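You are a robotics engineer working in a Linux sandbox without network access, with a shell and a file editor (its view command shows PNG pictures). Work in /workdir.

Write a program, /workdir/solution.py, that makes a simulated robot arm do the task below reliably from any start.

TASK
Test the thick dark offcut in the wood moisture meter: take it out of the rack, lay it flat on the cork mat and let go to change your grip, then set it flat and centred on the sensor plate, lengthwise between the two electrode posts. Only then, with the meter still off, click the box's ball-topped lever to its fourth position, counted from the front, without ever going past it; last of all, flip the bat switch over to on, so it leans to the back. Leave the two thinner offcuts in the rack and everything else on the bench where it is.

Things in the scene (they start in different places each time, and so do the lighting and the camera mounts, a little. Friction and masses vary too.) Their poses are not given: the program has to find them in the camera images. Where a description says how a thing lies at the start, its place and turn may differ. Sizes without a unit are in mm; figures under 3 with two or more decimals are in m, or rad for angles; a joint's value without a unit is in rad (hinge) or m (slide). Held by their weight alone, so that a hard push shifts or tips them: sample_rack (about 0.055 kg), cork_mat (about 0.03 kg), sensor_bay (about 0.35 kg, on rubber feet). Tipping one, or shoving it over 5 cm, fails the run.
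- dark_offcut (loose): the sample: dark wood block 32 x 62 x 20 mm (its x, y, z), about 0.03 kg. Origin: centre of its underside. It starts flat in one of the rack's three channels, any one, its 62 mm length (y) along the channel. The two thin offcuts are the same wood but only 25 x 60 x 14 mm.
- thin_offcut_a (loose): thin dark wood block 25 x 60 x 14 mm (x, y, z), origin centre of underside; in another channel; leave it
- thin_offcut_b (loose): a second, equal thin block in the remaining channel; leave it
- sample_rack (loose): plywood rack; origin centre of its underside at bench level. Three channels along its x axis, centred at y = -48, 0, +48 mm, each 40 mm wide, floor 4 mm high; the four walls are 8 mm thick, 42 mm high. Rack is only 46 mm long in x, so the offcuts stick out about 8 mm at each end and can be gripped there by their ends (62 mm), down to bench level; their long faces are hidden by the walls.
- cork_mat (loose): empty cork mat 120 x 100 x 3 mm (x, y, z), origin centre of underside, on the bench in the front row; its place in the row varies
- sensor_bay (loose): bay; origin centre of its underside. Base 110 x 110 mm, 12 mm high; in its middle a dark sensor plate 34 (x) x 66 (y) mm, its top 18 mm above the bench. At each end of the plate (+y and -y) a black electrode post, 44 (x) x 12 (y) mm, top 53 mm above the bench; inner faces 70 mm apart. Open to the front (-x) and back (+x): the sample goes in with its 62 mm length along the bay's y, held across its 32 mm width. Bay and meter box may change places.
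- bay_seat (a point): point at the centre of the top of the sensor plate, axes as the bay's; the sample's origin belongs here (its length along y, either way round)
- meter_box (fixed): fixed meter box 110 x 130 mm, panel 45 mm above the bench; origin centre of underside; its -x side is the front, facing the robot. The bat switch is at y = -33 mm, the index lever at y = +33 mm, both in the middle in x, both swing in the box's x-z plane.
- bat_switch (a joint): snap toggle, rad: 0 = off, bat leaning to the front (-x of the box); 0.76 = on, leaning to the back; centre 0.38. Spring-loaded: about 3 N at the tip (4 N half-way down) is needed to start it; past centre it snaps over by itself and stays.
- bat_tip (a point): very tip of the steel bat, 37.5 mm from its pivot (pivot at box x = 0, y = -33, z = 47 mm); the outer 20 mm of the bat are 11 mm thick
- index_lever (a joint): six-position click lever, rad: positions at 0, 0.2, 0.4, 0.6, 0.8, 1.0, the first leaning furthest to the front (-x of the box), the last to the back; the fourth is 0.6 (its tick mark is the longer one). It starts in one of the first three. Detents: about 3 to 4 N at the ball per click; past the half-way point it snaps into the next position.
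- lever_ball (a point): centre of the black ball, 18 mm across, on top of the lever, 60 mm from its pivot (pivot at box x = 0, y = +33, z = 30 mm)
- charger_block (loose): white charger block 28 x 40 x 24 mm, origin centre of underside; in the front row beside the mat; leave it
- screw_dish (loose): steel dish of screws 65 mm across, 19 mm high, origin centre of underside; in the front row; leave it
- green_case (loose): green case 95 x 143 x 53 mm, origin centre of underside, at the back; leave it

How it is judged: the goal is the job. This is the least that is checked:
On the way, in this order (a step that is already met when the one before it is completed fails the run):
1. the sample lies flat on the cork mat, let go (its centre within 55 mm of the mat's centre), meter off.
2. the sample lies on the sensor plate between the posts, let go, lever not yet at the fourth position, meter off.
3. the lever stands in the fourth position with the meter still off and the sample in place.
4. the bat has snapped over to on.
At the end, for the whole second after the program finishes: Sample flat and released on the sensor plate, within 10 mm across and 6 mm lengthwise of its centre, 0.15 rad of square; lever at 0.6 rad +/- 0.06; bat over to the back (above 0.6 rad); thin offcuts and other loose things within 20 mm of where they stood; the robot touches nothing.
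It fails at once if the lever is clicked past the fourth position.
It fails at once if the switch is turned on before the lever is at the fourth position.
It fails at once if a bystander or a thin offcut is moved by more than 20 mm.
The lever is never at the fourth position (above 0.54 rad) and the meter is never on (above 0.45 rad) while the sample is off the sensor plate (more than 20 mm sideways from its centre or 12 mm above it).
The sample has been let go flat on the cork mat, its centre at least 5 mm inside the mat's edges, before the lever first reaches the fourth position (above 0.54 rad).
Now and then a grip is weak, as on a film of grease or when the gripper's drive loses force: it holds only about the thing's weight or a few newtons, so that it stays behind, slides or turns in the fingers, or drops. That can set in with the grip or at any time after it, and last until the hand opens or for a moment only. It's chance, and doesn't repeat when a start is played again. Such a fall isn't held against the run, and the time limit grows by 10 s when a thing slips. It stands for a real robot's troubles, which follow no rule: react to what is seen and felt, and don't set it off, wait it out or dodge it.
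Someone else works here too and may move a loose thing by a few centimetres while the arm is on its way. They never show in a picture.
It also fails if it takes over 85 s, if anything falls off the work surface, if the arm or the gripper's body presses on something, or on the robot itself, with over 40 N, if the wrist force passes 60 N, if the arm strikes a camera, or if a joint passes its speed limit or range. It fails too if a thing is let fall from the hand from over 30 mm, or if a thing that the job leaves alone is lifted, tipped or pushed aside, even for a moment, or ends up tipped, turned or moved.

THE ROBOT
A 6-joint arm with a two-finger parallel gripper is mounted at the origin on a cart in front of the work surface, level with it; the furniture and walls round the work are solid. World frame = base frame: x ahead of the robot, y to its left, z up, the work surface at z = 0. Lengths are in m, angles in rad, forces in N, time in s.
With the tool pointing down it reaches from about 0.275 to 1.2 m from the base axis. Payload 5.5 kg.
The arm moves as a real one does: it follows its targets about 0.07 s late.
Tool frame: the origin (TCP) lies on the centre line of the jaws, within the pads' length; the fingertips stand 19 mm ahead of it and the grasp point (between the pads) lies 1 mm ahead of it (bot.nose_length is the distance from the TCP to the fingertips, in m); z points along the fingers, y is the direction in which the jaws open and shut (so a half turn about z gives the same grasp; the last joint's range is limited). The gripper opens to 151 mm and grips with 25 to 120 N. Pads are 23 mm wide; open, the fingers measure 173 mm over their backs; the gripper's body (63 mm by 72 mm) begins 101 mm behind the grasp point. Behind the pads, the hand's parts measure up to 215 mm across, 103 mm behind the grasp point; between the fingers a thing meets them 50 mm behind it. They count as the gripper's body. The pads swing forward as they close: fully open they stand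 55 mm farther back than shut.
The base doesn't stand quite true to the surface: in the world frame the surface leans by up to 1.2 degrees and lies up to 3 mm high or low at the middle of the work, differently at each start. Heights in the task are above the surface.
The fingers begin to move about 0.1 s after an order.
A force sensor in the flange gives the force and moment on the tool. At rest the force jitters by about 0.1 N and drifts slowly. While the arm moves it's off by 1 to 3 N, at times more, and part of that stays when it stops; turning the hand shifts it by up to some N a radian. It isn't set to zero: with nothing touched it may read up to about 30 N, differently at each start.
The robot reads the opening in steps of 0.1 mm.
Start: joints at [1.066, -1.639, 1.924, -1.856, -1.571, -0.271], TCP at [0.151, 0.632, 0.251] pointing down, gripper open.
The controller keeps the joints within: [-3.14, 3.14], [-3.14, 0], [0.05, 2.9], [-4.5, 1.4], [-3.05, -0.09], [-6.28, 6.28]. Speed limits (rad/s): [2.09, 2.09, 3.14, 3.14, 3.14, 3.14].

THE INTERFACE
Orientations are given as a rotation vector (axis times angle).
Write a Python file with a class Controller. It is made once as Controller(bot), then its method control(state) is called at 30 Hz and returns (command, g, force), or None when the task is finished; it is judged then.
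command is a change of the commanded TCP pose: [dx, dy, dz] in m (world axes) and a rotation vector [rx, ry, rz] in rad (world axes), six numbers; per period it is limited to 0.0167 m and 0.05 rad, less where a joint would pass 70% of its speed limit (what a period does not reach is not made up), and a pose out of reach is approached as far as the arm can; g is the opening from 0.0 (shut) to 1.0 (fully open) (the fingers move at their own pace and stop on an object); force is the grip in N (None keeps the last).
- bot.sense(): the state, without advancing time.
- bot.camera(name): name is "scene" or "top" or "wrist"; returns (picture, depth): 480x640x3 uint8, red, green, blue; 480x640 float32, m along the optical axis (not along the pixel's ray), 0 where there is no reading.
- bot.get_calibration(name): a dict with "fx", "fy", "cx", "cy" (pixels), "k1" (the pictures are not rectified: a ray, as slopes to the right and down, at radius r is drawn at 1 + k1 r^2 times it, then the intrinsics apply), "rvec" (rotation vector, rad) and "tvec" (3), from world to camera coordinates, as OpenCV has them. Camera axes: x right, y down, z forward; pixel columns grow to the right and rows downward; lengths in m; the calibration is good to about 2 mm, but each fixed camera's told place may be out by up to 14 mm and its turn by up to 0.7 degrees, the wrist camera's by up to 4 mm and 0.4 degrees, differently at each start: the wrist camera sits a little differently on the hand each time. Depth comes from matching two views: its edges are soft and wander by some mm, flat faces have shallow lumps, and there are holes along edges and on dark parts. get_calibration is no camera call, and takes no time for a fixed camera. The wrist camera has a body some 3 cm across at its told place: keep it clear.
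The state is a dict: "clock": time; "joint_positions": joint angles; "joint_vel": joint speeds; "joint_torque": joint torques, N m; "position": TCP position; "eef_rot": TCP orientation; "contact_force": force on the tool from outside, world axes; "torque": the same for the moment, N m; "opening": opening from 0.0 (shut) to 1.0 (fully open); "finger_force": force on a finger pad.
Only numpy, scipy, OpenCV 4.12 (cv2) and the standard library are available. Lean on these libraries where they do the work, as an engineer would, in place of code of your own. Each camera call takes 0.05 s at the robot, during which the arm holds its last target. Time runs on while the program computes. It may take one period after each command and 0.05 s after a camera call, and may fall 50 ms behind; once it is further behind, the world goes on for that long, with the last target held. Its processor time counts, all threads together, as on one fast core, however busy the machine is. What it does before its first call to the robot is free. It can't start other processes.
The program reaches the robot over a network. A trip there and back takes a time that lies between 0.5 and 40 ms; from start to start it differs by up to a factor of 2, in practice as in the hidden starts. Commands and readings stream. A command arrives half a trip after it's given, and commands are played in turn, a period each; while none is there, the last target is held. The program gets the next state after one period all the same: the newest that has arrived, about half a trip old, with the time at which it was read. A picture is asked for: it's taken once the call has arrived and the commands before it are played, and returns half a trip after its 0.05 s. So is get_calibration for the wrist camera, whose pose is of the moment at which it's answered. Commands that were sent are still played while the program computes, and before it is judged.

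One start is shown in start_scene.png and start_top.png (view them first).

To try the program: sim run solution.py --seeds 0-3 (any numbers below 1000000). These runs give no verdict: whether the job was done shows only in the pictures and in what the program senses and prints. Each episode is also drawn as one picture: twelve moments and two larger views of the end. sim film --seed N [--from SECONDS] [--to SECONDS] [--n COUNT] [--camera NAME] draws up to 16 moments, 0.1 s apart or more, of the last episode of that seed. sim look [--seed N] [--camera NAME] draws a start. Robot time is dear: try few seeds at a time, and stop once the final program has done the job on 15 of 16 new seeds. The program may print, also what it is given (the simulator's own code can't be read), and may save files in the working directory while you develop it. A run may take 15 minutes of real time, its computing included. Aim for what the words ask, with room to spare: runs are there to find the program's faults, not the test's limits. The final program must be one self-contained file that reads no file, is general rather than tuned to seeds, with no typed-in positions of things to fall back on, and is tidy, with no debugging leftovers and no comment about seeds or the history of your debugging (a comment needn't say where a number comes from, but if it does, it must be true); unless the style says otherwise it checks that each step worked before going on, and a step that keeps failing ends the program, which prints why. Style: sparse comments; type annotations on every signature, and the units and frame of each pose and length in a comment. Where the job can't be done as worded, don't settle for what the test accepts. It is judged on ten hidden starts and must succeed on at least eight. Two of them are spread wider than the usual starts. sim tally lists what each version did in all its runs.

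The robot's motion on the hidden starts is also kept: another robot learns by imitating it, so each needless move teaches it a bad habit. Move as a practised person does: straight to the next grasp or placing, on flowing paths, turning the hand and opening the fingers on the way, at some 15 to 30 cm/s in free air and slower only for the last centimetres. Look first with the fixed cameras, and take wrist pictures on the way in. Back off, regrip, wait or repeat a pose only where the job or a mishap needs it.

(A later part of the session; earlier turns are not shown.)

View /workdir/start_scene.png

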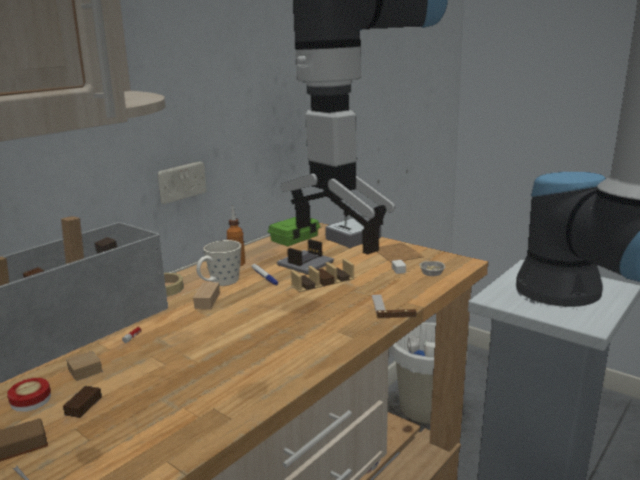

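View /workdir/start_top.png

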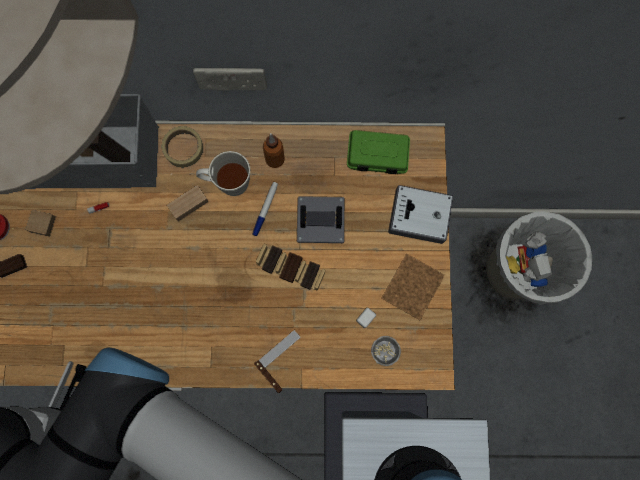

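```bash
cd /workdir; grep -v -E '^\s*print\(f?"( |top|mount|look)' work.py > solution.py; grep -n "print" solution.py; cat -n solution.py | sed -n 1,420p
```

```bash
cd /workdir; cat -n solution.py | sed -n '421,$p'
```

```text
215:    """For each yaw, the spectrum of a stencil that is positive on the footprint and negative round it."""
618:            print(f"Giving up: {failure}.")
627:        print("Done: sample seated, lever at the fourth position, meter on.")
797:                print(f"{self.states[-1]['clock']:.1f} s: {mishap}; looking for it.")
     1	"""Moisture test: rack -> cork mat (regrip) -> sensor plate, then the index lever, then the bat switch.
     2	
     3	Lengths are in m, angles in rad and forces in N. "World" is the robot's base frame. A height is measured
     4	from the bench. A hand pose is [x, y, z, yaw, pitch]: the TCP in world, the heading of the tool's x axis
     5	in world, and the turn about the tool's y (jaw) axis away from pointing straight down.
     6	"""
     7	from __future__ import annotations
     8	
     9	from collections import deque
    10	from dataclasses import dataclass
    11	from functools import cache
    12	from itertools import product
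    13	from typing import Any, Callable, Generator, Sequence
    14	
    15	import cv2
    16	import numpy as np
    17	from scipy.ndimage import gaussian_filter1d
    18	from scipy.spatial import cKDTree
    19	from scipy.spatial.transform import Rotation
    20	
    21	Array = np.ndarray
    22	Steps = Generator[None, None, Any]  # yields once per control period
    23	
    24	UP = np.array([0.0, 0.0, 1.0])
    25	PERIOD = 1 / 30  # s
    26	EXPOSURE = 0.05  # s from taking a picture to the end of the camera call
    27	
    28	CRUISE, CREEP, ACCELERATION = 0.27, 0.007, 0.8  # m/s, m/s, m/s^2
    29	TURN_RATE, TURN_ACCELERATION = 1.3, 4.0  # rad/s, rad/s^2
    30	
    31	# Gripper: m, tool frame.
    32	MAX_GAP = 0.151
    33	NOSE = 0.019  # TCP to the shut fingertips
    34	LINK = 0.080  # radius on which the pads swing
    35	PAD_HALF_WIDTH = 0.0115
    36	FINGER = 0.011  # thickness of a finger
    37	TIP_BACK = 0.0098  # pad face to the finger's back, at the very tip
    38	PLAYS = (0.022, 0.010)  # how much wider than the sample the jaws come down: usual, and in a tight spot
    39	GRIP_FORCE = 25.0  # N
    40	
    41	# Things: m, each in its own frame (origin at the centre of its underside).
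    42	LENGTH, WIDTH, THICKNESS = 0.062, 0.032, 0.020
    43	LIES = np.array([(LENGTH, WIDTH, THICKNESS), (LENGTH, THICKNESS, WIDTH), (WIDTH, THICKNESS, LENGTH)])
    44	CHANNELS = (-0.048, 0.0, 0.048)  # rack y
    45	RACK_TOP, RACK_FLOOR, THIN_TOP = 0.042, 0.004, 0.018
    46	MAT_TOP = 0.003
    47	BASE_TOP, PLATE_TOP, POST_TOP, POST_Y = 0.012, 0.018, 0.053, 0.041
    48	PANEL_TOP, PANEL_SIZE = 0.045, (0.102, 0.122)
    49	LEVER_PIVOT, LEVER_ARM, BALL_RADIUS = np.array([0.0, 0.033, 0.030]), 0.060, 0.009
    50	LEVER_UPRIGHT, LEVER_GOAL = 0.5, 0.6  # rad, joint values
    51	PANEL_MARKS = [  # dark on the panel: x, y, size x, size y
    52	    (0.0, 0.033, 0.045, 0.010),  # slot
    53	    *((x, y, 0.005, 0.005) for x, y in product((-0.045, 0.045), (-0.055, 0.055))),  # screws
    54	    *((LEVER_ARM * np.sin(0.2 * n - LEVER_UPRIGHT), 0.047, 0.002, 0.010) for n in range(6)),  # ticks
    55	]
    56	BALL_TOP = LEVER_PIVOT[2] + LEVER_ARM + BALL_RADIUS
    57	BAT_PIVOT = np.array([0.0, -0.033, 0.047])
    58	BAT_START = -0.026  # box x of a finger that stands just clear of the bat's tip when it is off
    59	
    60	# Plan views for the coarse search: height looked at, and rectangles (x, y, size x, size y), m, own frame.
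    61	FOOTPRINTS = {
    62	    "rack": (0.020, [(0.0, y, 0.060, 0.027) for y in CHANNELS]),
    63	    "mat": (MAT_TOP, [(0.0, 0.0, 0.128, 0.112)]),
    64	    "bay": (BASE_TOP, [(0.0, 0.0, 0.110, 0.110)]),
    65	    "box": (PANEL_TOP, [(0.0, 0.0, 0.110, 0.130)]),
    66	}
    67	SPECKLE = 4  # stray depth points that count as nothing
    68	CELL = 0.004  # m
    69	YAWS = np.radians(np.arange(-90, 90, 6))
    70	WIDE_GRID, NEAR_GRID = (200, 256), (80, 80)  # cells in world x, y
    71	WORKSPACE = np.array([0.55, 0.20])  # m, world xy: middle of the top camera's search window
    72	
    73	# Colour weights whose sum rises from the inside of an outline to its outside.
    74	DARK, BRIGHT, GREY = np.full(3, 1 / 3), np.full(3, -1 / 3), np.array([0.7, 0.0, -0.7])
    75	
    76	
    77	class Failure(Exception):
    78	    """A step that keeps failing."""
    79	
    80	
    81	class Mishap(Exception):
    82	    """The sample is not where it should be and has to be looked for."""
    83	
    84	
    85	def wrap(angle: float, period: float = np.pi) -> float:
    86	    return (angle + period / 2) % period - period / 2
    87	
    88	
    89	def turn(yaw: float) -> Array:
    90	    c, s = np.cos(yaw), np.sin(yaw)
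    91	    return np.array([[c, -s, 0.0], [s, c, 0.0], [0.0, 0.0, 1.0]])
    92	
    93	
    94	def tip_reach(gap: float) -> float:
    95	    """Tool z of the fingertips (m) with the jaws `gap` m apart."""
    96	    return NOSE - LINK + float(np.sqrt(LINK**2 - gap**2 / 4)) - 0.01 * gap
    97	
    98	
    99	@dataclass
   100	class Frame:
   101	    origin: Array  # m, in the parent frame (world unless said otherwise)
   102	    axes: Array  # columns: own x, y, z in the parent frame
   103	
   104	    def outer(self, points: Any) -> Array:
   105	        return np.asarray(points) @ self.axes.T + self.origin
   106	
   107	    def inner(self, points: Any) -> Array:
   108	        return (np.asarray(points) - self.origin) @ self.axes
   109	
   110	    def nudged(self, change: Array) -> Frame:
   111	        """Moved by [x, y (m), yaw] in its own frame."""
   112	        return Frame(self.outer([change[0], change[1], 0.0]), self.axes @ turn(change[2]))
   113	
   114	    @property
   115	    def yaw(self) -> float:
   116	        return float(np.arctan2(self.axes[1, 0], self.axes[0, 0]))
   117	
   118	
   119	@dataclass
   120	class Block:
   121	    frame: Frame  # world; origin at its centre, z out of its upper face, x along that face's longer side
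   122	    size: Array  # m, along its frame's axes
   123	
   124	    @property
   125	    def flat(self) -> bool:
   126	        return self.size[2] == THICKNESS and self.frame.axes[2, 2] > np.cos(0.2)
   127	
   128	
   129	@dataclass
   130	class Hold:
   131	    size: Array  # m, the sample's extent along tool x, y, z at zero pitch
   132	    centre: Array  # m, tool frame
   133	    pitch: float = 0.0  # the sample's turn about tool y
   134	
   135	    def half_height(self, hand_pitch: float) -> float:
   136	        """m from the sample's centre down to its lowest edge."""
   137	        tilt = hand_pitch + self.pitch
   138	        return (self.size[2] * abs(np.cos(tilt)) + self.size[0] * abs(np.sin(tilt))) / 2
   139	
   140	
   141	class Lens:
   142	    def __init__(self, calibration: dict[str, Any]) -> None:
   143	        self.focal = np.array([calibration["fx"], calibration["fy"]])
   144	        self.centre = np.array([calibration["cx"], calibration["cy"]])
   145	        self.k1 = calibration["k1"]
   146	        rows, columns = np.mgrid[0:480:2, 0:640:2]
   147	        slopes = (np.dstack([columns, rows]) - self.centre) / self.focal
   148	        radius2 = (slopes**2).sum(-1, keepdims=True)
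   149	        scale = 1 + self.k1 * radius2 / (1 + self.k1 * radius2) ** 2
   150	        self.rays = np.dstack([slopes / scale, np.ones(rows.shape)]).astype(np.float32)  # every second pixel
   151	
   152	    def project(self, points: Array) -> Array:
   153	        """Pixels of points given in m, camera frame."""
   154	        x, y = points[..., 0] / points[..., 2], points[..., 1] / points[..., 2]
   155	        scale = 1 + self.k1 * (x * x + y * y)
   156	        return np.stack([x * scale, y * scale], -1) * self.focal + self.centre
   157	
   158	
   159	def camera_frame(calibration: dict[str, Any]) -> Frame:
   160	    axes = Rotation.from_rotvec(calibration["rvec"]).as_matrix().T
   161	    return Frame(-axes @ calibration["tvec"], axes)
   162	
   163	
   164	class View:
   165	    """A picture with a half-resolution point cloud (m, world) and the bench plane fitted to it."""
   166	
   167	    def __init__(self, rgb: Array, depth: Array, lens: Lens, camera: Frame) -> None:
   168	        self.rgb, self.lens, self.camera = rgb, lens, camera
   169	        self.colour = rgb[::2, ::2].astype(np.float32)
   170	        self.valid = depth[::2, ::2] > 0
   171	        self.points = cv2.transform(lens.rays * depth[::2, ::2, None], np.c_[camera.axes, camera.origin])
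   172	        self.hidden = np.zeros(self.valid.shape, bool)
   173	
   174	        points, colour = self.points[::4, ::4], self.colour[::4, ::4]
   175	        wood = self.valid[::4, ::4] & (np.abs(points[..., 2]) < 0.05) & (colour[..., 0] > 1.25 * colour[..., 2])
   176	        if wood.sum() < 50:
   177	            raise Failure("the bench is not in the picture")
   178	        design, z = np.c_[points[wood][:, :2], np.ones(wood.sum())], points[wood][:, 2]
   179	        self.plane = np.array([0.0, 0.0, np.median(z)])  # z = a x + b y + c, world
   180	        for tolerance in (0.015, 0.008, 0.004, 0.002):
   181	            close = np.abs(design @ self.plane - z) < tolerance
   182	            self.plane = np.linalg.lstsq(design[close], z[close], rcond=None)[0]
   183	        self.height = np.where(self.valid, self.above(self.points), np.nan).astype(np.float32)
   184	        self.wood = np.median(colour[wood], axis=0)
   185	
   186	    def above(self, points: Array) -> Array:
   187	        """Height (m) of world points over the bench."""
   188	        return points[..., 2] - points[..., 0] * self.plane[0] - points[..., 1] * self.plane[1] - self.plane[2]
   189	
   190	    def standing(self, xy: Array, yaw: float) -> Frame:
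   191	        """The frame of a thing that stands on the bench at xy (m, world)."""
   192	        lean = Rotation.from_rotvec([self.plane[1], -self.plane[0], 0.0]).as_matrix()
   193	        return Frame(np.array([xy[0], xy[1], self.plane @ [xy[0], xy[1], 1.0]]), lean @ turn(yaw))
   194	
   195	    def project(self, points: Array) -> Array:
   196	        return self.lens.project(self.camera.inner(points))
   197	
   198	    def points_in(self, frame: Frame) -> Array:
   199	        return cv2.transform(self.points, np.c_[frame.axes.T, -frame.origin @ frame.axes])
   200	
   201	    def hide_hand(self, tool: Frame, reach: float) -> None:
   202	        """Mark the hand and its load, which reach to tool z = `reach` (m)."""
   203	        x, y, z = cv2.split(self.points_in(tool))
   204	        hand = self.valid & (z < reach + 0.003) & (np.abs(x) < 0.045) & (np.abs(y) < 0.125)
   205	        hand = cv2.morphologyEx(hand.astype(np.uint8), cv2.MORPH_CLOSE, np.ones((7, 7), np.uint8))
   206	        self.hidden = cv2.dilate(hand, np.ones((3, 3), np.uint8)) > 0
   207	
   208	    def sees(self, points: Array) -> Array:
   209	        pixels = (self.project(points) / 2).astype(np.float32)[None]
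   210	        return cv2.remap(self.hidden.astype(np.uint8), pixels, None, cv2.INTER_NEAREST, borderValue=1)[0] == 0
   211	
   212	
   213	@cache
   214	def stencil_spectra(name: str, grid: tuple[int, int]) -> list[Array]:
   215	    """For each yaw, the spectrum of a stencil that is positive on the footprint and negative round it."""
   216	    axes = [np.fft.fftfreq(n, 1 / n) * CELL for n in grid]
   217	    cells = np.stack(np.meshgrid(*axes, indexing="ij"), -1)
   218	    spectra = []
   219	    for yaw in YAWS:
   220	        u, v = np.moveaxis(cells @ turn(yaw)[:2, :2], -1, 0)
   221	        outside = np.min([np.maximum(np.abs(u - x) - a / 2, np.abs(v - y) - b / 2)
   222	                          for x, y, a, b in FOOTPRINTS[name][1]], axis=0)
   223	        inner = np.clip(0.5 - outside / CELL, 0, 1)
   224	        rim = np.clip(0.5 - (outside - 0.012) / CELL, 0, 1) - inner
   225	        spectra.append(cv2.dft((0.65 * inner / inner.sum() - 0.35 * rim / rim.sum()).astype(np.float32)))
   226	    return spectra
   227	
   228	
   229	def resembles(name: str, colour: Array, height: Array, wood: Array) -> Array:
   230	    """Which cells of a plan view (colour, height in m) look like the named thing."""
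   231	    red, green, blue = cv2.split(colour)
   232	    light = (red + green + blue) / 3
   233	    brown = (red - blue) / (red + blue + 1) > 0.45 * (wood[0] - wood[2]) / (wood[0] + wood[2])
   234	    if name == "rack":
   235	        return (light < 0.6 * wood.mean()) & (height > 0.008) & (height < 0.04)
   236	    if name == "mat":
   237	        # Cork is speckled in all directions; the bench's grain runs in one.
   238	        speckle = cv2.cornerMinEigenVal(cv2.GaussianBlur(np.log(light + 8), (0, 0), 0.8), 5)
   239	        bench = brown & (np.abs(height) < 0.008)
   240	        return bench & (speckle > 0.015**2)
   241	    grey = ~brown & (green < 1.3 * blue + 4)
   242	    if name == "bay":
   243	        return grey & (height > 0.004) & (height < 0.03)
   244	    return grey & (np.abs(height - PANEL_TOP) < 0.012)
   245	
   246	
   247	def search(view: View, name: str, centre: Array, grid: tuple[int, int]) -> tuple[Frame, float]:
   248	    """Coarse pose of a thing in a window round `centre` (m, world xy), and the match's score (up to 1)."""
   249	    xs, ys = [centre[i] + (np.arange(grid[i]) - grid[i] / 2) * CELL for i in (0, 1)]
   250	    x, y = np.meshgrid(xs, ys, indexing="ij")
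   251	    z = view.plane[0] * x + view.plane[1] * y + view.plane[2] + FOOTPRINTS[name][0]
   252	    pixels = cv2.resize(view.project(np.dstack([x, y, z])).astype(np.float32), None, fx=2, fy=2)
   253	    colour = cv2.remap(view.rgb, pixels, None, cv2.INTER_LINEAR).astype(np.float32)
   254	    height = cv2.remap(np.where(view.hidden, np.nan, view.height), pixels / 2, None, cv2.INTER_NEAREST,
   255	                       borderValue=np.nan)
   256	    unknown = np.isnan(height)
   257	    if name == "mat":
   258	        covered = cv2.medianBlur((unknown | (height > 0.01)).astype(np.uint8), 3)
   259	        unknown |= cv2.dilate(covered, np.ones((7, 7), np.uint8)) > 0
   260	    votes = np.where(unknown, 0, 2.0 * resembles(name, colour, height, view.wood) - 1)
   261	    spectrum = cv2.dft(cv2.resize(votes.astype(np.float32), grid[::-1], interpolation=cv2.INTER_AREA))
   262	    peaks = []
   263	    for yaw, stencil in zip(YAWS, stencil_spectra(name, grid)):
   264	        match = cv2.idft(cv2.mulSpectrums(spectrum, stencil, 0), flags=cv2.DFT_SCALE | cv2.DFT_REAL_OUTPUT)
   265	        _, score, _, (j, i) = cv2.minMaxLoc(match)
   266	        peaks.append((score, xs[i], ys[j], yaw))
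   267	    score, x, y, yaw = max(peaks)
   268	    return view.standing(np.array([x, y]), yaw), score
   269	
   270	
   271	def edge(start: Any, end: Any, inside: Any, tint: Array) -> Array:
   272	    """Rows of [point, point a little along the edge, point on the inner side (m), colour weights]."""
   273	    start, end = np.asarray(start, float), np.asarray(end, float)
   274	    length = np.linalg.norm(end - start)
   275	    points = start + np.linspace(0.1, 0.9, max(3, int(length / 0.003)))[:, None] * (end - start)
   276	    return np.stack(np.broadcast_arrays(points, points + (end - start) * 0.001 / length, inside, tint), 1)
   277	
   278	
   279	def outline(view: View, frame: Frame, centre: Sequence[float], size: Sequence[float], tint: Array) -> Array:
   280	    """Silhouette edges of a cuboid whose centre and size are given in m in `frame`."""
   281	    corners = np.array(centre) + np.array(list(product((-0.5, 0.5), repeat=3))) * size
   282	    hull = cv2.convexHull(view.project(frame.outer(corners)).astype(np.float32), returnPoints=False).ravel()
   283	    return np.concatenate([edge(corners[a], corners[b], centre, tint) for a, b in zip(hull, np.roll(hull, 1))])
   284	
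   285	
   286	def align(rgb: Array, edges: Array, draw: Callable[[Array, Array], Array],
   287	          span: Sequence[float]) -> tuple[Array, float]:
   288	    """The three parameters within +-span that lay the edges best on the picture, and the mean edge strength.
   289	
   290	    draw(points, parameters) gives the pixels of the model's points.
   291	    """
   292	    if len(edges) < 10:
   293	        return np.zeros(3), 0.0
   294	    trials = np.array(list(product(np.linspace(-1, 1, 11), repeat=3)))
   295	    best, score = np.zeros(3), 0.0
   296	    for scale in (1.0, 0.3, 0.08):
   297	        reach = np.array(span) * scale
   298	        here, along, inside = np.moveaxis(draw(edges[:, :3], best), 1, 0)
   299	        normal = (along - here)[:, ::-1] * [1, -1]
   300	        normal *= (np.sign(((here - inside) * normal).sum(1)) / np.linalg.norm(normal, axis=1))[:, None]
   301	        slopes = np.array([((draw(edges[:, 0], best + step) - here) * normal).sum(1) for step in np.diag(reach)])
   302	        half = int(2 * np.abs(slopes).sum(0).max()) + 8  # profile samples, two per pixel
   303	        pixels = here[:, None] + normal[:, None] * np.arange(-half, half + 1)[:, None] / 2
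   304	        profiles = cv2.remap(rgb, pixels.astype(np.float32), None, cv2.INTER_LINEAR, borderMode=cv2.BORDER_REPLICATE)
   305	        rise = 2 * gaussian_filter1d((profiles * edges[:, None, 3]).sum(-1), 1.6, order=1)
   306	        strength = gaussian_filter1d(np.maximum(rise, 0) / (np.abs(rise) + 15), max(1.0, np.abs(slopes).max() / 5))
   307	        shifts = np.rint(2 * trials @ slopes).astype(int) + half
   308	        scores = strength[np.arange(len(edges)), shifts].mean(1) - 1e-4 * np.abs(trials).sum(1)
   309	        best, score = best + trials[scores.argmax()] * reach, float(scores.max())
   310	    return best, score
   311	
   312	
   313	def refine(view: View, frame: Frame, edges: Array, span: Sequence[float]) -> tuple[Frame, float]:
   314	    """Slide and turn `frame` in its own xy plane until its edges fit the picture."""
   315	    edges = edges[view.sees(frame.outer(edges[:, 0]))]
   316	    change, score = align(view.rgb, edges, lambda points, c: view.project(frame.nudged(c).outer(points)), span)
   317	    return frame.nudged(change), score
   318	
   319	
   320	def true_mount(rgb: Array, lens: Lens, told: Frame) -> Frame:
   321	    """Correct the wrist camera's told mount (tool frame) from where the fully open fingertips appear."""
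   322	    x, z, edges = PAD_HALF_WIDTH, tip_reach(MAX_GAP), []
   323	    for side in (-1, 1):
   324	        face, back = side * MAX_GAP / 2, side * (MAX_GAP / 2 + TIP_BACK)
   325	        inside = (0.0, (face + back) / 2, z - 0.005)
   326	        edges += [edge((x, face, z), (-x, face, z), inside, DARK),
   327	                  edge((x, (2 * face + back) / 3, z), (x, back, z), inside, DARK).repeat(2, axis=0),
   328	                  edge((x, back, z), (x, back, z - 0.016), inside, DARK)]
   329	    shift, score = align(rgb, np.concatenate(edges), lambda points, s: lens.project(told.inner(points - s)),
   330	                         (0.006, 0.006, 0.006))
   331	    return Frame(told.origin + shift, told.axes) if score > 0.25 else told
   332	
   333	
   334	def find_mat(view: View, guess: Frame) -> Frame | None:
   335	    mat, score = search(view, "mat", guess.origin, NEAR_GRID)
   336	    return mat if score > 0.24 else None
   337	
   338	
   339	def fit_bay(view: View, bay: Frame, span: Sequence[float]) -> tuple[Frame, float]:
   340	    base = outline(view, bay, (0, 0, BASE_TOP / 2), (0.110, 0.110, BASE_TOP), GREY)
   341	    posts = [outline(view, bay, (0, y, (BASE_TOP + POST_TOP) / 2), (0.044, 0.012, POST_TOP - BASE_TOP), DARK)
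   342	             for y in (-POST_Y, POST_Y)]
   343	    return refine(view, bay, np.concatenate([base, *posts]), span)
   344	
   345	
   346	def find_bay(view: View, guess: Frame) -> Frame | None:
   347	    rough, match = search(view, "bay", guess.origin, NEAR_GRID)
   348	    rough = view.standing(rough.origin, guess.yaw + wrap(rough.yaw - guess.yaw, np.pi / 2))
   349	    bay, score = fit_bay(view, rough, (0.012, 0.012, 0.12))
   350	    return bay if match > 0.15 and score > 0.33 else None
   351	
   352	
   353	def find_box(view: View, guess: Frame) -> Frame | None:
   354	    rough, match = search(view, "box", guess.origin, NEAR_GRID)
   355	    rough = view.standing(rough.origin, guess.yaw + wrap(rough.yaw - guess.yaw, np.pi / 2))
   356	    panel = outline(view, rough, (0, 0, PANEL_TOP), (*PANEL_SIZE, 0), BRIGHT)
   357	    marks = np.concatenate([outline(view, rough, (x, y, PANEL_TOP), (a, b, 0), DARK) for x, y, a, b in PANEL_MARKS])
   358	    box, _ = refine(view, rough, np.r_[panel, marks], (0.012, 0.012, 0.12))
   359	    # Glare can wash out the panel's rim, so the marks alone have the last word.
   360	    box, score = refine(view, box, marks, (0.004, 0.004, 0.04))
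   361	    return box if match > 0.15 and score > 0.3 else None
   362	
   363	
   364	def ball_centre(angle: float) -> Array:
   365	    """m, box frame."""
   366	    return LEVER_PIVOT + LEVER_ARM * np.array([np.sin(angle - LEVER_UPRIGHT), 0, np.cos(angle - LEVER_UPRIGHT)])
   367	
   368	
   369	def lever_angle(view: View, box: Frame) -> float | None:
   370	    """The joint value at which a dark disc of the ball's size stands out most."""
   371	    angles = np.arange(-0.1, 1.1, 0.01)
   372	    centres = box.outer([ball_centre(angle) for angle in angles])
   373	    around = np.linspace(0, 2 * np.pi, 24, endpoint=False)
   374	    circle = BALL_RADIUS * np.c_[np.cos(around), np.sin(around)] @ view.camera.axes[:, :2].T
   375	    light = [cv2.remap(view.rgb, view.project(centres[:, None] + k * circle).astype(np.float32), None,
   376	                       cv2.INTER_LINEAR).mean(axis=(1, 2)) for k in (0.4, 0.85, 1.15)]
   377	    contrast = light[2] - (light[0] + 2 * light[1]) / 3
   378	    return float(angles[contrast.argmax()]) if contrast.max() > 50 else None
   379	
   380	
   381	def bat_is_on(view: View, box: Frame) -> bool:
   382	    x, y, z = (box.inner(view.points[view.valid & ~view.hidden]) - BAT_PIVOT).T
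   383	    bat = (np.abs(x) < 0.025) & (np.abs(y) < 0.01) & (z > 0.018) & (z < 0.042)
   384	    return bat.sum() >= 5 and np.median(x[bat]) > 0.004
   385	
   386	
   387	def dark_wood(view: View) -> Array:
   388	    red, green, blue = cv2.split(view.colour)
   389	    return (red + green + blue < 0.62 * view.wood.sum()) & (red > 1.2 * blue + 2) & (red > 1.08 * green)
   390	
   391	
   392	def main_face(points: Array, up: Array) -> tuple[Array, Array] | None:
   393	    """A point on, and the normal of, the best-filled plane that faces roughly `up` (m, the points' frame)."""
   394	    if len(points) < 25:
   395	        return None
   396	    a, b, c = points[np.random.default_rng(0).integers(len(points), size=(3, 80))]
   397	    normals = np.cross(b - a, c - a)
   398	    normals /= np.linalg.norm(normals, axis=1, keepdims=True) + 1e-12
   399	    on = (np.abs(points @ normals.T - (a * normals).sum(1)) < 0.0015) & (np.abs(normals @ up) > 0.65)
   400	    face = points[on[:, on.sum(0).argmax()]]
   401	    if len(face) < 25:
   402	        return None
   403	    normal = np.linalg.svd(face - face.mean(0), full_matrices=False)[2][2]
   404	    return face.mean(0), normal * np.sign(normal @ up)
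   405	
   406	
   407	def grow_face(view: View, mask: Array, seed: tuple[int, int]) -> tuple[Array, Frame, Array] | None:
   408	    """The flat, evenly coloured patch of `mask` round the pixel `seed` (column, row).
   409	
   410	    Returns its pixels, the frame of its bounding rectangle (world, x along the longer side) and the sides (m).
   411	    """
   412	    disc = cv2.circle(np.zeros(mask.shape, np.uint8), seed, 10, 1, -1) > 0
   413	    core = disc & mask & view.valid
   414	    face = main_face(view.points[core].astype(float), UP)
   415	    if face is None:
   416	        return None
   417	    light = view.colour.sum(-1)
   418	    redness = cv2.blur(view.colour[..., 0] / (view.colour[..., 1] + 1), (2, 2))
   419	    alike = mask & (light < 1.3 * np.median(light[core]) + 15) & (redness > 0.88 * np.median(redness[core]))
   420	    for _ in range(2):
```

```text
   421	        top, normal = face
   422	        patch = alike.copy()
   423	        patch[alike] = ~view.valid[alike] | (np.abs((view.points[alike] - top) @ normal) < 0.0045)
   424	        patch = cv2.morphologyEx(patch.astype(np.uint8), cv2.MORPH_OPEN, np.ones((3, 3), np.uint8))
   425	        labels = cv2.connectedComponents(patch, connectivity=4)[1]
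   426	        if not labels[core].any():
   427	            return None
   428	        patch = labels == np.bincount(labels[core])[1:].argmax() + 1
   429	        face = main_face(view.points[patch & view.valid].astype(float), UP) or face
   430	    top, normal = face
   431	    if normal[2] > np.cos(0.15):
   432	        normal = view.standing(top, 0.0).axes[:, 2]
   433	    plane = Frame(top, Rotation.align_vectors([normal], [UP])[0].as_matrix())
   434	    rays = view.lens.rays[patch] @ view.camera.axes.T
   435	    hits = view.camera.origin + rays * ((top - view.camera.origin) @ normal / (rays @ normal))[:, None]
   436	    (x, y), (a, b), degrees = cv2.minAreaRect(plane.inner(hits)[:, :2].astype(np.float32))
   437	    rectangle = plane.nudged(np.array([x, y, np.radians(degrees + (90 if b > a else 0))]))
   438	    return patch, rectangle, np.array([max(a, b), min(a, b)])
   439	
   440	
   441	def find_sample(view: View, near: Array, radius: float) -> Block | None:
   442	    """The thick offcut, lying any way up within `radius` (m) of `near` (m, world)."""
   443	    close = np.hypot(view.points[..., 0] - near[0], view.points[..., 1] - near[1]) < radius + LENGTH / 2
   444	    raised = close & (view.height > 0.008) & (view.height < 0.13)
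   445	    beside = cv2.dilate(raised.astype(np.uint8), np.ones((7, 7), np.uint8)) > 0
   446	    mask = dark_wood(view) & ~view.hidden & (raised | (beside & ~view.valid))
   447	    found = []
   448	    for _ in range(7):
   449	        _, inradius, _, seed = cv2.minMaxLoc(cv2.distanceTransform(mask.astype(np.uint8), cv2.DIST_L2, 3))
   450	        if inradius < 3:
   451	            break
   452	        face = grow_face(view, mask, seed)
   453	        mask &= cv2.circle(np.zeros(mask.shape, np.uint8), seed, 4, 1, -1) == 0
   454	        if face is None:
   455	            continue
   456	        patch, top, sides = face
   457	        mask &= ~patch
   458	        height = float(view.above(top.origin))
   459	        misfits = np.abs(LIES[:, :2] - sides) @ [0.5, 1] + 3 * np.maximum(LIES[:, 2] - height, 0)
   460	        if height < (THIN_TOP + THICKNESS) / 2 + 0.0005 and sides[1] < WIDTH - 0.003:
   461	            continue
   462	        size = LIES[misfits.argmin()]
   463	        found.append((misfits.min(), Block(Frame(top.outer([0, 0, -size[2] / 2]), top.axes), size)))
   464	    for misfit, block in sorted((pair for pair in found if pair[0] < 0.012), key=lambda pair: pair[0]):
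   465	        edges = outline(view, block.frame, (0, 0, 0), block.size, DARK)
   466	        block.frame, score = refine(view, block.frame, edges, (0.004, 0.002, 0.1))
   467	        if score > 0.2 + 20 * misfit:
   468	            return block
   469	    return None
   470	
   471	
   472	def measure_hold(view: View, tool: Frame, hold: Hold) -> Hold:
   473	    """Where the sample now sits between the pads; unchanged unless it has clearly slid or turned."""
   474	    points = view.points_in(tool)
   475	    between = np.all(np.abs(points) < (0.045, hold.size[1] / 2 - 0.003, 0.04), axis=-1)
   476	    points = points[between & view.valid & dark_wood(view)].astype(float)
   477	    face = main_face(points, -UP)
   478	    if face is None:
   479	        return hold
   480	    top, normal = face
   481	    pitch = float(np.arctan2(-normal[0], -normal[2]))
   482	    lie = Frame(top * [1, 0, 1], Rotation.from_rotvec([0, pitch, 0]).as_matrix())
   483	    along, _, off = lie.inner(points).T
   484	    ends = np.percentile(along[np.abs(off) < 0.002], (1, 99))
   485	    centre = lie.outer([ends.mean(), 0, hold.size[2] / 2])
   486	    if abs(pitch - hold.pitch) < 0.06:
   487	        pitch = hold.pitch
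   488	    return Hold(hold.size, np.where(np.abs(centre - hold.centre) > (0.003, 0, 0.002), centre, hold.centre), pitch)
   489	
   490	
   491	def find_thick_channel(view: View, rack: Frame) -> Block:
   492	    """The sample's rough place: the channel whose offcut stands highest and is widest."""
   493	    x, y, z = cv2.split(view.points_in(rack))
   494	    dark = view.valid & (np.abs(x) < 0.028) & (view.colour.sum(-1) < 0.6 * view.wood.sum())
   495	    bulk = [z[dark & (np.abs(y - channel) < 0.02)].sum() for channel in CHANNELS]
   496	    centre = rack.outer([0, CHANNELS[int(np.argmax(bulk))], RACK_FLOOR + THICKNESS / 2])
   497	    return Block(Frame(centre, rack.axes), LIES[0])
   498	
   499	
   500	def orient_bay(view: View, bay: Frame) -> Frame:
   501	    """The base is square: of its two possible yaws, take the one that puts the posts where it is dark."""
   502	    options = [view.standing(bay.origin, wrap(bay.yaw + quarter)) for quarter in (0.0, np.pi / 2)]
   503	    posts = list(product(np.linspace(-0.018, 0.018, 7), (-POST_Y, POST_Y), np.linspace(0.03, POST_TOP, 4)))
   504	    light = [cv2.remap(view.rgb, view.project(option.outer(posts)).astype(np.float32)[None], None,
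   505	                       cv2.INTER_LINEAR).mean() for option in options]
   506	    return options[int(np.argmin(light))]
   507	
   508	
   509	def in_the_way(view: View, block: Block, axis: int, gap: float) -> int:
   510	    """How many points lie where fingers `gap` m apart come down, either side of the block's x (0) or y (1) axis."""
   511	    local = view.points_in(Frame(block.frame.origin, turn(block.frame.yaw + axis * np.pi / 2)))
   512	    along, across, z = np.abs(local[..., 0]), np.abs(local[..., 1]), local[..., 2]
   513	    own = along < block.size[axis] / 2 + np.where(dark_wood(view), 0.012, 0.006)
   514	    swept = (along < gap / 2 + FINGER + 0.005) & (across < PAD_HALF_WIDTH + 0.004) & (z > 0.006 - block.size[2] / 2)
   515	    hits = (swept & ~own & view.valid & ~view.hidden).astype(np.uint8)
   516	    return int(cv2.morphologyEx(hits, cv2.MORPH_OPEN, np.ones((2, 2), np.uint8)).sum())
   517	
   518	
   519	def hand_rotation(pose: Array) -> Rotation:
   520	    return Rotation.from_euler("yxz", [pose[4], np.pi, pose[3]])
   521	
   522	
   523	def tool_frame(state: dict[str, Any]) -> Frame:
   524	    return Frame(np.array(state["position"]), Rotation.from_rotvec(state["eef_rot"]).as_matrix())
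   525	
   526	
   527	def lift(dz: float) -> Array:
   528	    """A change of hand pose by dz m along world z."""
   529	    return np.array([0.0, 0.0, dz, 0.0, 0.0])
   530	
   531	
   532	def at_level(pose: Array, z: float) -> Array:
   533	    """The hand pose with its TCP at world z (m)."""
   534	    return np.r_[pose[:2], z, pose[3:]]
   535	
   536	
   537	def stroke(change: Array, speed: float = CRUISE, at_least: int = 1) -> Array:
   538	    """Per-period pose increments that make `change` with soft ramps, at up to `speed` m/s."""
   539	    periods = float(at_least)
   540	    for distance, top, acceleration in ((np.linalg.norm(change[:3]), speed, ACCELERATION),
   541	                                        (np.linalg.norm(change[3:] * [1, 2]), TURN_RATE, TURN_ACCELERATION)):
   542	        peak = min(top, np.sqrt(distance * acceleration)) + 1e-9
   543	        periods = max(periods, (distance / peak + peak / acceleration) / PERIOD)
   544	    count = int(np.ceil(periods))
   545	    ramp = min(count / 2, max(4.0, speed / ACCELERATION / PERIOD))
   546	    to_end = np.minimum(np.arange(count) + 0.5, count - np.arange(count) - 0.5)
   547	    rate = 1 - np.cos(np.pi * np.minimum(to_end / ramp, 1))
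   548	    return np.outer(rate / rate.sum(), change)
   549	
   550	
   551	class Motion:
   552	    """The commanded hand pose and the increments still to be sent. Strokes that overlap add up to a flowing path."""
   553	
   554	    def __init__(self, tool: Frame) -> None:
   555	        self.pose = np.r_[tool.origin, tool.yaw, 0.0]
   556	        self.plan = np.zeros((0, 5))
   557	        self.last = np.zeros(5)
   558	
   559	    @property
   560	    def goal(self) -> Array:
   561	        return self.pose + self.plan.sum(0)
   562	
   563	    def add(self, increments: Array, delay: int = 0) -> None:
   564	        delay = max(delay, 0)
   565	        self.plan = np.pad(self.plan, ((0, max(0, delay + len(increments) - len(self.plan))), (0, 0)))
   566	        self.plan[delay:delay + len(increments)] += increments
   567	
   568	    def then(self, pose: Array, speed: float = CRUISE, overlap: int = 0) -> None:
   569	        """Go on to `pose`, starting `overlap` periods before the present plan ends."""
   570	        self.add(stroke(pose - self.goal, speed), len(self.plan) - overlap)
   571	
   572	    def follow(self, poses: Array, speed: float, overlap: int) -> None:
   573	        """Go on through `poses` as one stroke."""
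   574	        poses = np.r_[[self.goal], poses]
   575	        lengths = np.r_[0, np.linalg.norm(np.diff(poses[:, :3], axis=0), axis=1).cumsum()]
   576	        progress = np.r_[0, stroke(lift(lengths[-1]), speed)[:, 2].cumsum()]
   577	        path = np.array([np.interp(progress, lengths, column) for column in poses.T]).T
   578	        self.add(np.diff(path, axis=0), len(self.plan) - overlap)
   579	
   580	    def steer(self, pose: Array) -> None:
   581	        """Bend the present plan so that it ends at `pose`."""
   582	        self.add(stroke(pose - self.goal, at_least=max(len(self.plan), 1)))
   583	
   584	    def brake(self, periods: int) -> None:
   585	        self.plan = np.outer(np.linspace(1, 0, periods + 2)[1:-1], self.last)
   586	
   587	    def command(self) -> Array:
   588	        step = self.plan[0] if len(self.plan) else np.zeros(5)
   589	        self.plan = self.plan[1:]
   590	        # What the robot would clip is carried over, so that `pose` stays true.
   591	        wrist = np.abs(step[3:]).sum() + np.linalg.norm(step[:2]) / np.linalg.norm(self.pose[:2])
   592	        excess = max(np.linalg.norm(step[:3]) / 0.016, np.linalg.norm(step[3:]) / 0.048, wrist / 0.068)
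   593	        if excess > 1:
   594	            self.add((step - step / excess)[None])
   595	            step = step / excess
   596	        before, self.pose, self.last = hand_rotation(self.pose), self.pose + step, step
   597	        return np.r_[step[:3], (hand_rotation(self.pose) * before.inv()).as_rotvec()]
   598	
   599	
   600	class Controller:
   601	    def __init__(self, bot: Any) -> None:
   602	        for name, grid in product(FOOTPRINTS, (WIDE_GRID, NEAR_GRID)):
   603	            stencil_spectra(name, grid)
   604	        self.bot = bot
   605	        self.states: deque[dict[str, Any]] = deque(maxlen=12)
   606	        self.gap = MAX_GAP  # m, ordered
   607	        self.hold: Hold | None = None
   608	        self.rested = False  # the sample has been seen lying flat on the mat, let go
   609	        self.script = self.job()
   610	
   611	    def control(self, state: dict[str, Any]) -> tuple[Array, float, float] | None:
   612	        self.states.append(state)
   613	        try:
   614	            next(self.script)
   615	        except StopIteration:
   616	            return None
   617	        except Failure as failure:
   618	            print(f"Giving up: {failure}.")
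   619	            return None
   620	        return self.motion.command(), self.gap / MAX_GAP, GRIP_FORCE
   621	
   622	    def job(self) -> Steps:
   623	        sample = self.survey()
   624	        yield from self.seat(sample)
   625	        yield from self.set_lever()
   626	        yield from self.switch_on()
   627	        print("Done: sample seated, lever at the fourth position, meter on.")
   628	
   629	    # Sensing
   630	
   631	    @property
   632	    def jaws(self) -> float:
   633	        """The measured gap, m."""
   634	        return self.states[-1]["opening"] * MAX_GAP
   635	
   636	    @property
   637	    def force(self) -> Array:
   638	        """N, world axes, not zeroed."""
   639	        return np.array(self.states[-1]["contact_force"])
   640	
   641	    def recent_force(self) -> Array:
   642	        return np.median([state["contact_force"] for state in self.states], axis=0)
   643	
   644	    def survey(self) -> Block:
   645	        """Find everything roughly with the top camera, and calibrate the wrist camera on the fingertips."""
   646	        tool = tool_frame(self.states[-1])
   647	        self.motion = Motion(tool)
   648	        calibration = self.bot.get_calibration("wrist")
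   649	        self.lens, told = Lens(calibration), camera_frame(calibration)
   650	        told = Frame(tool.inner(told.origin), tool.axes.T @ told.axes)
   651	        self.mount = true_mount(self.bot.camera("wrist")[0], self.lens, told)  # tool frame
   652	
   653	        calibration = self.bot.get_calibration("top")
   654	        lens, camera = Lens(calibration), camera_frame(calibration)
   655	        for _ in range(3):
   656	            view = View(*self.bot.camera("top"), lens, camera)
   657	            found = {name: search(view, name, WORKSPACE, WIDE_GRID) for name in FOOTPRINTS}
   658	            missing = [name for name, (_, score) in found.items() if score < 0.3]
   659	            if not missing:
   660	                break
   661	        else:
   662	            raise Failure(f"the top camera does not show the {' or the '.join(missing)}")
   663	        # The top camera's height error is larger than the bench's, which is close to world z = 0.
   664	        self.rack, self.mat, bay, self.box = (found[name][0] for name in ("rack", "mat", "bay", "box"))
   665	        self.bay = orient_bay(view, bay)
   666	        sample = find_thick_channel(view, self.rack)
   667	        sample.frame.origin[2] = RACK_FLOOR + THICKNESS / 2
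   668	        for thing in (self.rack, self.mat, self.bay, self.box):
   669	            thing.origin[2] = 0.0
   670	        raised = (view.height[::2, ::2] > 0.012) & (view.height[::2, ::2] < 0.2)
   671	        self.clutter = np.c_[view.points[::2, ::2][raised][:, :2], view.height[::2, ::2][raised]]  # m, world
   672	        return sample
   673	
   674	    def look(self) -> View:
   675	        """A wrist picture, posed where the hand was when it was taken; also updates the hold."""
   676	        rgb, depth = self.bot.camera("wrist")
   677	        after = self.bot.sense()
   678	        states = list({state["clock"]: state for state in (*self.states, after)}.values())[-3:]
   679	        times = [state["clock"] - after["clock"] + EXPOSURE for state in states]
   680	        reference = Rotation.from_rotvec(after["eef_rot"])
   681	        turns = (Rotation.from_rotvec([state["eef_rot"] for state in states]) * reference.inv()).as_rotvec()
   682	        pose = np.polyfit(times, np.c_[[state["position"] for state in states], turns], len(states) - 1)[-1]
   683	        tool = Frame(pose[:3], (Rotation.from_rotvec(pose[3:]) * reference).as_matrix())
< truncated lines 264-388 >
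... seen so far, as no one picture shows it all.
   809	        """
   810	        axes = (1, 0) if sample.flat and (self.rested or self.on_mat(sample)) else (0, 1)
   811	        if np.abs(sample.frame.axes[2, :2]).max() > 0.2:
   812	            axes = np.argsort(np.abs(sample.frame.axes[2, :2]))
   813	        options = list(product(axes, range(len(PLAYS))))
   814	        if view is not None:
   815	            for axis, n in options:
   816	                blocked[axis, n] = max(blocked[axis, n], in_the_way(view, sample, axis, sample.size[axis] + PLAYS[n]))
   817	        axis, n = min(options, key=lambda option: max(blocked[option], SPECKLE))
   818	        return axis, sample.size[axis] + PLAYS[n]
   819	
   820	    def pick(self, sample: Block) -> Steps:
   821	        """Grip the sample, expected as given; returns it as it was found."""
   822	        axis, blocked = 0, np.zeros((2, len(PLAYS)))
   823	
   824	        def hover(view: View | None) -> Array | None:
   825	            nonlocal sample, axis
   826	            if view is not None:
   827	                seen = find_sample(view, sample.frame.origin, 0.11)
   828	                if seen is None:
   829	                    return None
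   830	                if np.linalg.norm(self.rack.inner(sample.frame.origin)) < 0.06:
   831	                    rack, score = search(view, "rack", self.rack.origin, NEAR_GRID)
   832	                    self.rack = rack if score > 0.4 else self.rack
   833	                sample = seen
   834	                if not self.rested and np.linalg.norm(self.mat.inner(sample.frame.origin)) < 0.08:
   835	                    self.mat = find_mat(view, self.mat) or self.mat
   836	                    self.rested = self.on_mat(sample)
   837	            axis, gap = self.choose_grasp(sample, view, blocked)
   838	            if self.motion.pose[2] - NOSE > sample.frame.origin[2] + sample.size[2] / 2 + 0.01:
   839	                self.gap = gap
   840	            middle = (self.motion.goal[3] + np.pi / 2) / 2
   841	            yaw = middle + wrap(sample.frame.yaw + (1 - axis) * np.pi / 2 - middle)
   842	            centre = sample.frame.origin
   843	            tips = max(centre[2] + sample.size[2] / 2 + 0.03, min(self.skyline(centre[None])[0], 0.06) + 0.008)
   844	            return np.r_[centre[:2], tips + tip_reach(sample.size[axis]), yaw, 0.0]
   845	
   846	        if not (yield from self.approach(hover(None), hover)):
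   847	            raise Mishap("the sample is not where it was expected")
   848	        size = np.array([sample.size[1 - axis], sample.size[axis], sample.size[2]])
   849	        tips = 0.006 if size[2] == THICKNESS else 0.008  # m below the sample's centre
   850	        depth = tip_reach(size[1]) - tips
   851	        speed = 0.12 if sample.flat and blocked[axis, 0] <= SPECKLE else 0.02
   852	        self.motion.then(at_level(self.motion.goal, sample.frame.origin[2] + depth), speed, 6)
   853	        if not (yield from self.finish(limit=8.0)):
   854	            raise Mishap("the fingers met something on the way down")
   855	        yield from self.set_gap(size[1] - 0.014, lambda: self.jaws < size[1] + 0.005 and self.jaws_still())
   856	        if abs(self.jaws - size[1]) > 0.005:
   857	            raise Mishap("the fingers did not shut on the sample")
   858	        self.hold = Hold(size, np.array([0.0, 0.0, depth]))
   859	        if not sample.flat:
   860	            normal = hand_rotation(self.motion.pose).inv().apply(sample.frame.axes[:, 2])
   861	            self.hold.pitch = float(np.arctan2(-normal[0], -normal[2]))
   862	        return sample
   863	
   864	    def jaws_still(self) -> bool:
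   865	        return np.ptp([state["opening"] for state in self.states][-3:]) * MAX_GAP < 0.0004
   866	
   867	    def holding_at(self, spot: Array, yaw: float, pitch: float = 0.0) -> Array:
   868	        """The hand pose that brings the held sample's lowest edge to the level of `spot` (m, world), centred on it."""
   869	        pose = np.r_[spot + UP * self.hold.half_height(pitch), yaw, pitch]
   870	        pose[:3] -= hand_rotation(pose).apply(self.hold.centre)
   871	        return pose
   872	
   873	    def set_down(self, spot: Array, clearance: float, lean: float = 0.0) -> Steps:
   874	        """Lower the sample from `clearance` m over `spot` (m, world) until it touches, and let go.
   875	
   876	        The hand tilts so that the sample comes down at the angle `lean`. False if it struck something too early.
   877	        """
   878	        pitch = float(np.clip(lean - self.hold.pitch, -0.4, max(0.4, lean)))
   879	        if pitch:
   880	            self.motion.then(self.holding_at(spot + UP * clearance, self.motion.goal[3], pitch))
   881	        level = self.motion.goal[2] - clearance
   882	        creep = np.tile(lift(-CREEP * PERIOD), (int(0.004 / CREEP / PERIOD), 1))
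   883	        self.motion.then(self.motion.goal - lift(clearance - 0.0032), 0.10, 4)
   884	        self.motion.add(creep, len(self.motion.plan) - 2)
   885	        if (yield from self.finish(len(creep) - 5, limit=7.0)):
   886	            yield from self.finish(limit=4.0)
   887	        if self.states[-1]["position"][2] - level > 0.018:
   888	            self.motion.then(at_level(self.motion.goal, level + clearance))
   889	            yield from self.finish(limit=np.inf)
   890	            return False
   891	        width, self.hold = self.hold.size[1], None
   892	        yield from self.set_gap(width + 0.02, lambda: self.jaws > width + 0.006)
   893	        return True
   894	
   895	    def put_on_mat(self) -> Steps:
   896	        """Lay the sample on the mat; returns where it should lie."""
   897	        size, clearance = self.hold.size, 0.045
   898	        # Lying on its side, it is put down leaning so far that it falls flat.
   899	        roll = 0.85 if size[0] == THICKNESS else 0.0
   900	        # The quarter turn for the change of grip is shared between this trip and the one to the bay.
   901	        now, last = self.motion.goal[3], self.bay.yaw + np.pi / 2
   902	        yaw = (now + last) / 2 + np.copysign(np.pi / 4, now - last)
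   903	        if roll or size[1] != LENGTH:
   904	            yaw = np.pi / 2
   905	
   906	        def hover(view: View | None) -> Array | None:
   907	            if view is not None:
   908	                mat = find_mat(view, self.mat)
   909	                if mat is None:
   910	                    return None
   911	                self.mat = mat
   912	            return self.holding_at(self.mat.outer([0, 0, MAT_TOP]) + UP * clearance, yaw)
   913	
   914	        for _ in range(3):
   915	            if ((yield from self.approach(hover(None), hover, 0.02))
   916	                    and (yield from self.set_down(self.mat.outer([0, 0, MAT_TOP]), clearance, roll))):
   917	                lie = LIES[0] if roll else np.r_[np.sort(size[:2])[::-1], size[2]]
   918	                heading = yaw + (np.pi / 2 if size[1] == lie[0] else 0.0)
   919	                return Block(Frame(self.mat.outer([0, 0, MAT_TOP + lie[2] / 2]), turn(heading)), lie)
   920	        raise Failure("the sample could not be laid on the mat")
   921	
   922	    def put_in_bay(self) -> Steps:
   923	        """Set the sample on the sensor plate; returns None if it is seated, else the sample as it lies."""
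   924	        clearance = POST_TOP - PLATE_TOP + 0.014
   925	
   926	        def hover(view: View | None) -> Array | None:
   927	            if view is not None:
   928	                bay = find_bay(view, self.bay)
   929	                if bay is None:
   930	                    return None
   931	                self.bay = bay
   932	            return self.holding_at(self.bay.outer([0, 0, PLATE_TOP]) + UP * clearance, self.bay.yaw + np.pi / 2)
   933	
   934	        for _ in range(3):
   935	            if ((yield from self.approach(hover(None), hover))
   936	                    and (yield from self.set_down(self.bay.outer([0, 0, PLATE_TOP]), clearance))):
   937	                break
   938	        else:
   939	            raise Failure("the sample could not be lowered between the posts")
   940	        self.travel(np.r_[self.motion.goal[:2], self.bay.origin[2] + POST_TOP + 0.04, self.motion.goal[3], 0.0])
   941	        yield from self.finish(4)
   942	        view = self.look()
   943	        self.bay = find_bay(view, self.bay) or self.bay
   944	        sample = find_sample(view, self.bay.origin, 0.06)
   945	        if sample is None:
   946	            raise Mishap("the sample is not in the bay")
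   947	        offset = self.bay.inner(sample.frame.origin) - UP * (PLATE_TOP + THICKNESS / 2)
   948	        skew = wrap(sample.frame.yaw - self.bay.yaw - np.pi / 2)
   949	        return None if sample.flat and np.all(np.abs(offset) < (0.005, 0.0045, 0.004)) and abs(skew) < 0.1 else sample
   950	
   951	    def look_for_sample(self, last_lay: Array) -> Steps:
   952	        """Stop, rise and search below the hand, then from further off, where the hand hides less.
   953	
   954	        last_lay: where the sample was last known to lie (m, world).
   955	        """
   956	        self.hold = None
   957	        x, y, z, yaw, _ = here = self.motion.pose
   958	        thrown = np.linalg.norm(self.motion.last[:2]) > 0.002
   959	        if self.motion.last[2] < 0 and not thrown:
   960	            self.halt()
   961	        else:
   962	            self.motion.brake(5)
   963	        self.gap = max(self.gap, self.jaws) + 0.02
   964	        if np.linalg.norm(here[:2] - last_lay[:2]) < 0.04:
   965	            x, y, thrown = *last_lay[:2], False
   966	        lookouts = [(x, y, max(z, 0.09), yaw), (max(x, 0.33), y - 0.08, 0.16, np.pi / 2),
   967	                    (max(x, 0.33), y - 0.2, 0.25, np.pi / 2)]
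   968	        for lookout in lookouts[int(thrown):]:
   969	            self.travel(np.r_[lookout, 0.0])
   970	            yield from self.finish(10, limit=np.inf)
   971	            self.gap = LENGTH + 0.022
   972	            yield from self.finish(limit=np.inf)
   973	            for _ in range(2):
   974	                sample = find_sample(self.look(), here, 0.06 + lookout[2])
   975	                if sample is not None:
   976	                    return sample
   977	                for _ in range(8):
   978	                    yield
   979	        raise Failure("the sample is lost")
   980	
   981	    # The meter: the shut fingers push with the back of one finger, jaws along the box's x axis.
   982	
   983	    def at_box(self, face_x: float, y: float, tips: float, side: int = 1) -> Array:
   984	        """The hand pose that has the fingertips at height `tips` and the finger's back that faces
   985	        box `side` * x at (face_x, y); m, box frame."""
   986	        point = self.box.outer([face_x - side * TIP_BACK, y, tips]) + UP * NOSE
   987	        return np.r_[point, self.box.yaw + np.pi / 2, 0.0]
   988	
   989	    def at_ball(self, angle: float, side: int, play: float = 0.0) -> Array:
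   990	        """The hand pose `play` m short of the ball at lever `angle`; it rises as the ball rolls on the finger."""
   991	        x, y, z = ball_centre(angle)
   992	        tips = z - 0.008 + BALL_RADIUS * min(angle - LEVER_GOAL, 0.0)
   993	        return self.at_box(x - side * (BALL_RADIUS + play), y, tips, side)
   994	
   995	    def at_bat(self, face_x: float) -> Array:
   996	        """The hand pose for the finger's back at box x = `face_x` m; it rises with the bat's tip."""
   997	        return self.at_box(face_x, BAT_PIVOT[1], 0.075 + 0.38 * face_x)
   998	
   999	    def over(self, pose: Array) -> Array:
  1000	        """`pose`, raised so that the fingertips clear the ball."""
  1001	        return at_level(pose, self.box.origin[2] + BALL_TOP + 0.012 + NOSE)
  1002	
  1003	    def set_lever(self) -> Steps:
  1004	        """Click the lever to the fourth position; ends in front of the bat, from where the ball is in view."""
  1005	        readings = []
  1006	
  1007	        def hover(view: View) -> Array | None:
  1008	            box = find_box(view, self.box)
  1009	            if box is None:
  1010	                return None
  1011	            self.box, reading = box, lever_angle(view, box)
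  1012	            if reading is not None:
  1013	                readings.append(reading)
  1014	            return self.over(self.at_ball(min(readings, default=0.0), 1, 0.007))
  1015	
  1016	        self.gap = 0.0
  1017	        if not (yield from self.approach(self.over(self.at_ball(0.0, 1, 0.007)), hover)):
  1018	            raise Failure("the hand could not be brought over the lever")
  1019	        angle, side, short = min(readings, default=0.0), 1, 0.02
  1020	        for _ in range(3):
  1021	            aim = LEVER_GOAL - side * short
  1022	            self.motion.then(self.at_ball(angle, side, 0.007), 0.14, 4)
  1023	            self.motion.follow([self.at_ball(a, side) for a in np.linspace(angle, aim, 8)], 0.04, 4)
  1024	            yield from self.finish(limit=20.0)
  1025	            back_off, next_stop = self.at_ball(aim, side, 0.014), self.at_bat(BAT_START)
  1026	            if side < 0:
  1027	                back_off, next_stop = self.over(back_off), self.over(next_stop)
  1028	            self.motion.then(back_off)
  1029	            self.motion.then(next_stop, 0.2, 7 if side > 0 else 0)
  1030	            yield from self.finish(2)
  1031	            view = self.look()
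  1032	            self.box = find_box(view, self.box) or self.box
  1033	            angle = lever_angle(view, self.box)
  1034	            if angle is None:
  1035	                raise Failure("the lever's ball is not to be seen")
  1036	            if abs(angle - LEVER_GOAL) < 0.04:
  1037	                return
  1038	            if angle > LEVER_GOAL + 0.1:
  1039	                raise Failure("the lever went past the fourth position")
  1040	            side, short = 1 if angle < LEVER_GOAL else -1, short - 0.02
  1041	            self.travel(self.over(self.at_ball(angle, side, 0.007)))
  1042	        raise Failure("the lever would not stay in the fourth position")
  1043	
  1044	    def switch_on(self) -> Steps:
  1045	        for face_x in (-0.001, 0.001, 0.003):
  1046	            if self.motion.goal[2] > self.at_bat(BAT_START)[2] + 0.01:
  1047	                self.travel(self.at_bat(BAT_START))
  1048	            self.motion.then(self.at_bat(face_x), 0.045, 3)
  1049	            yield from self.finish(limit=25.0)
  1050	            self.motion.then(self.at_box(-0.02, BAT_PIVOT[1], BALL_TOP))
  1051	            self.motion.then(self.at_box(-0.03, BAT_PIVOT[1] - 0.025, BALL_TOP + 0.03), 0.2, 8)
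  1052	            yield from self.finish(limit=np.inf)
  1053	            if bat_is_on(self.look(), self.box):
  1054	                return
  1055	        raise Failure("the bat switch would not snap over")
```

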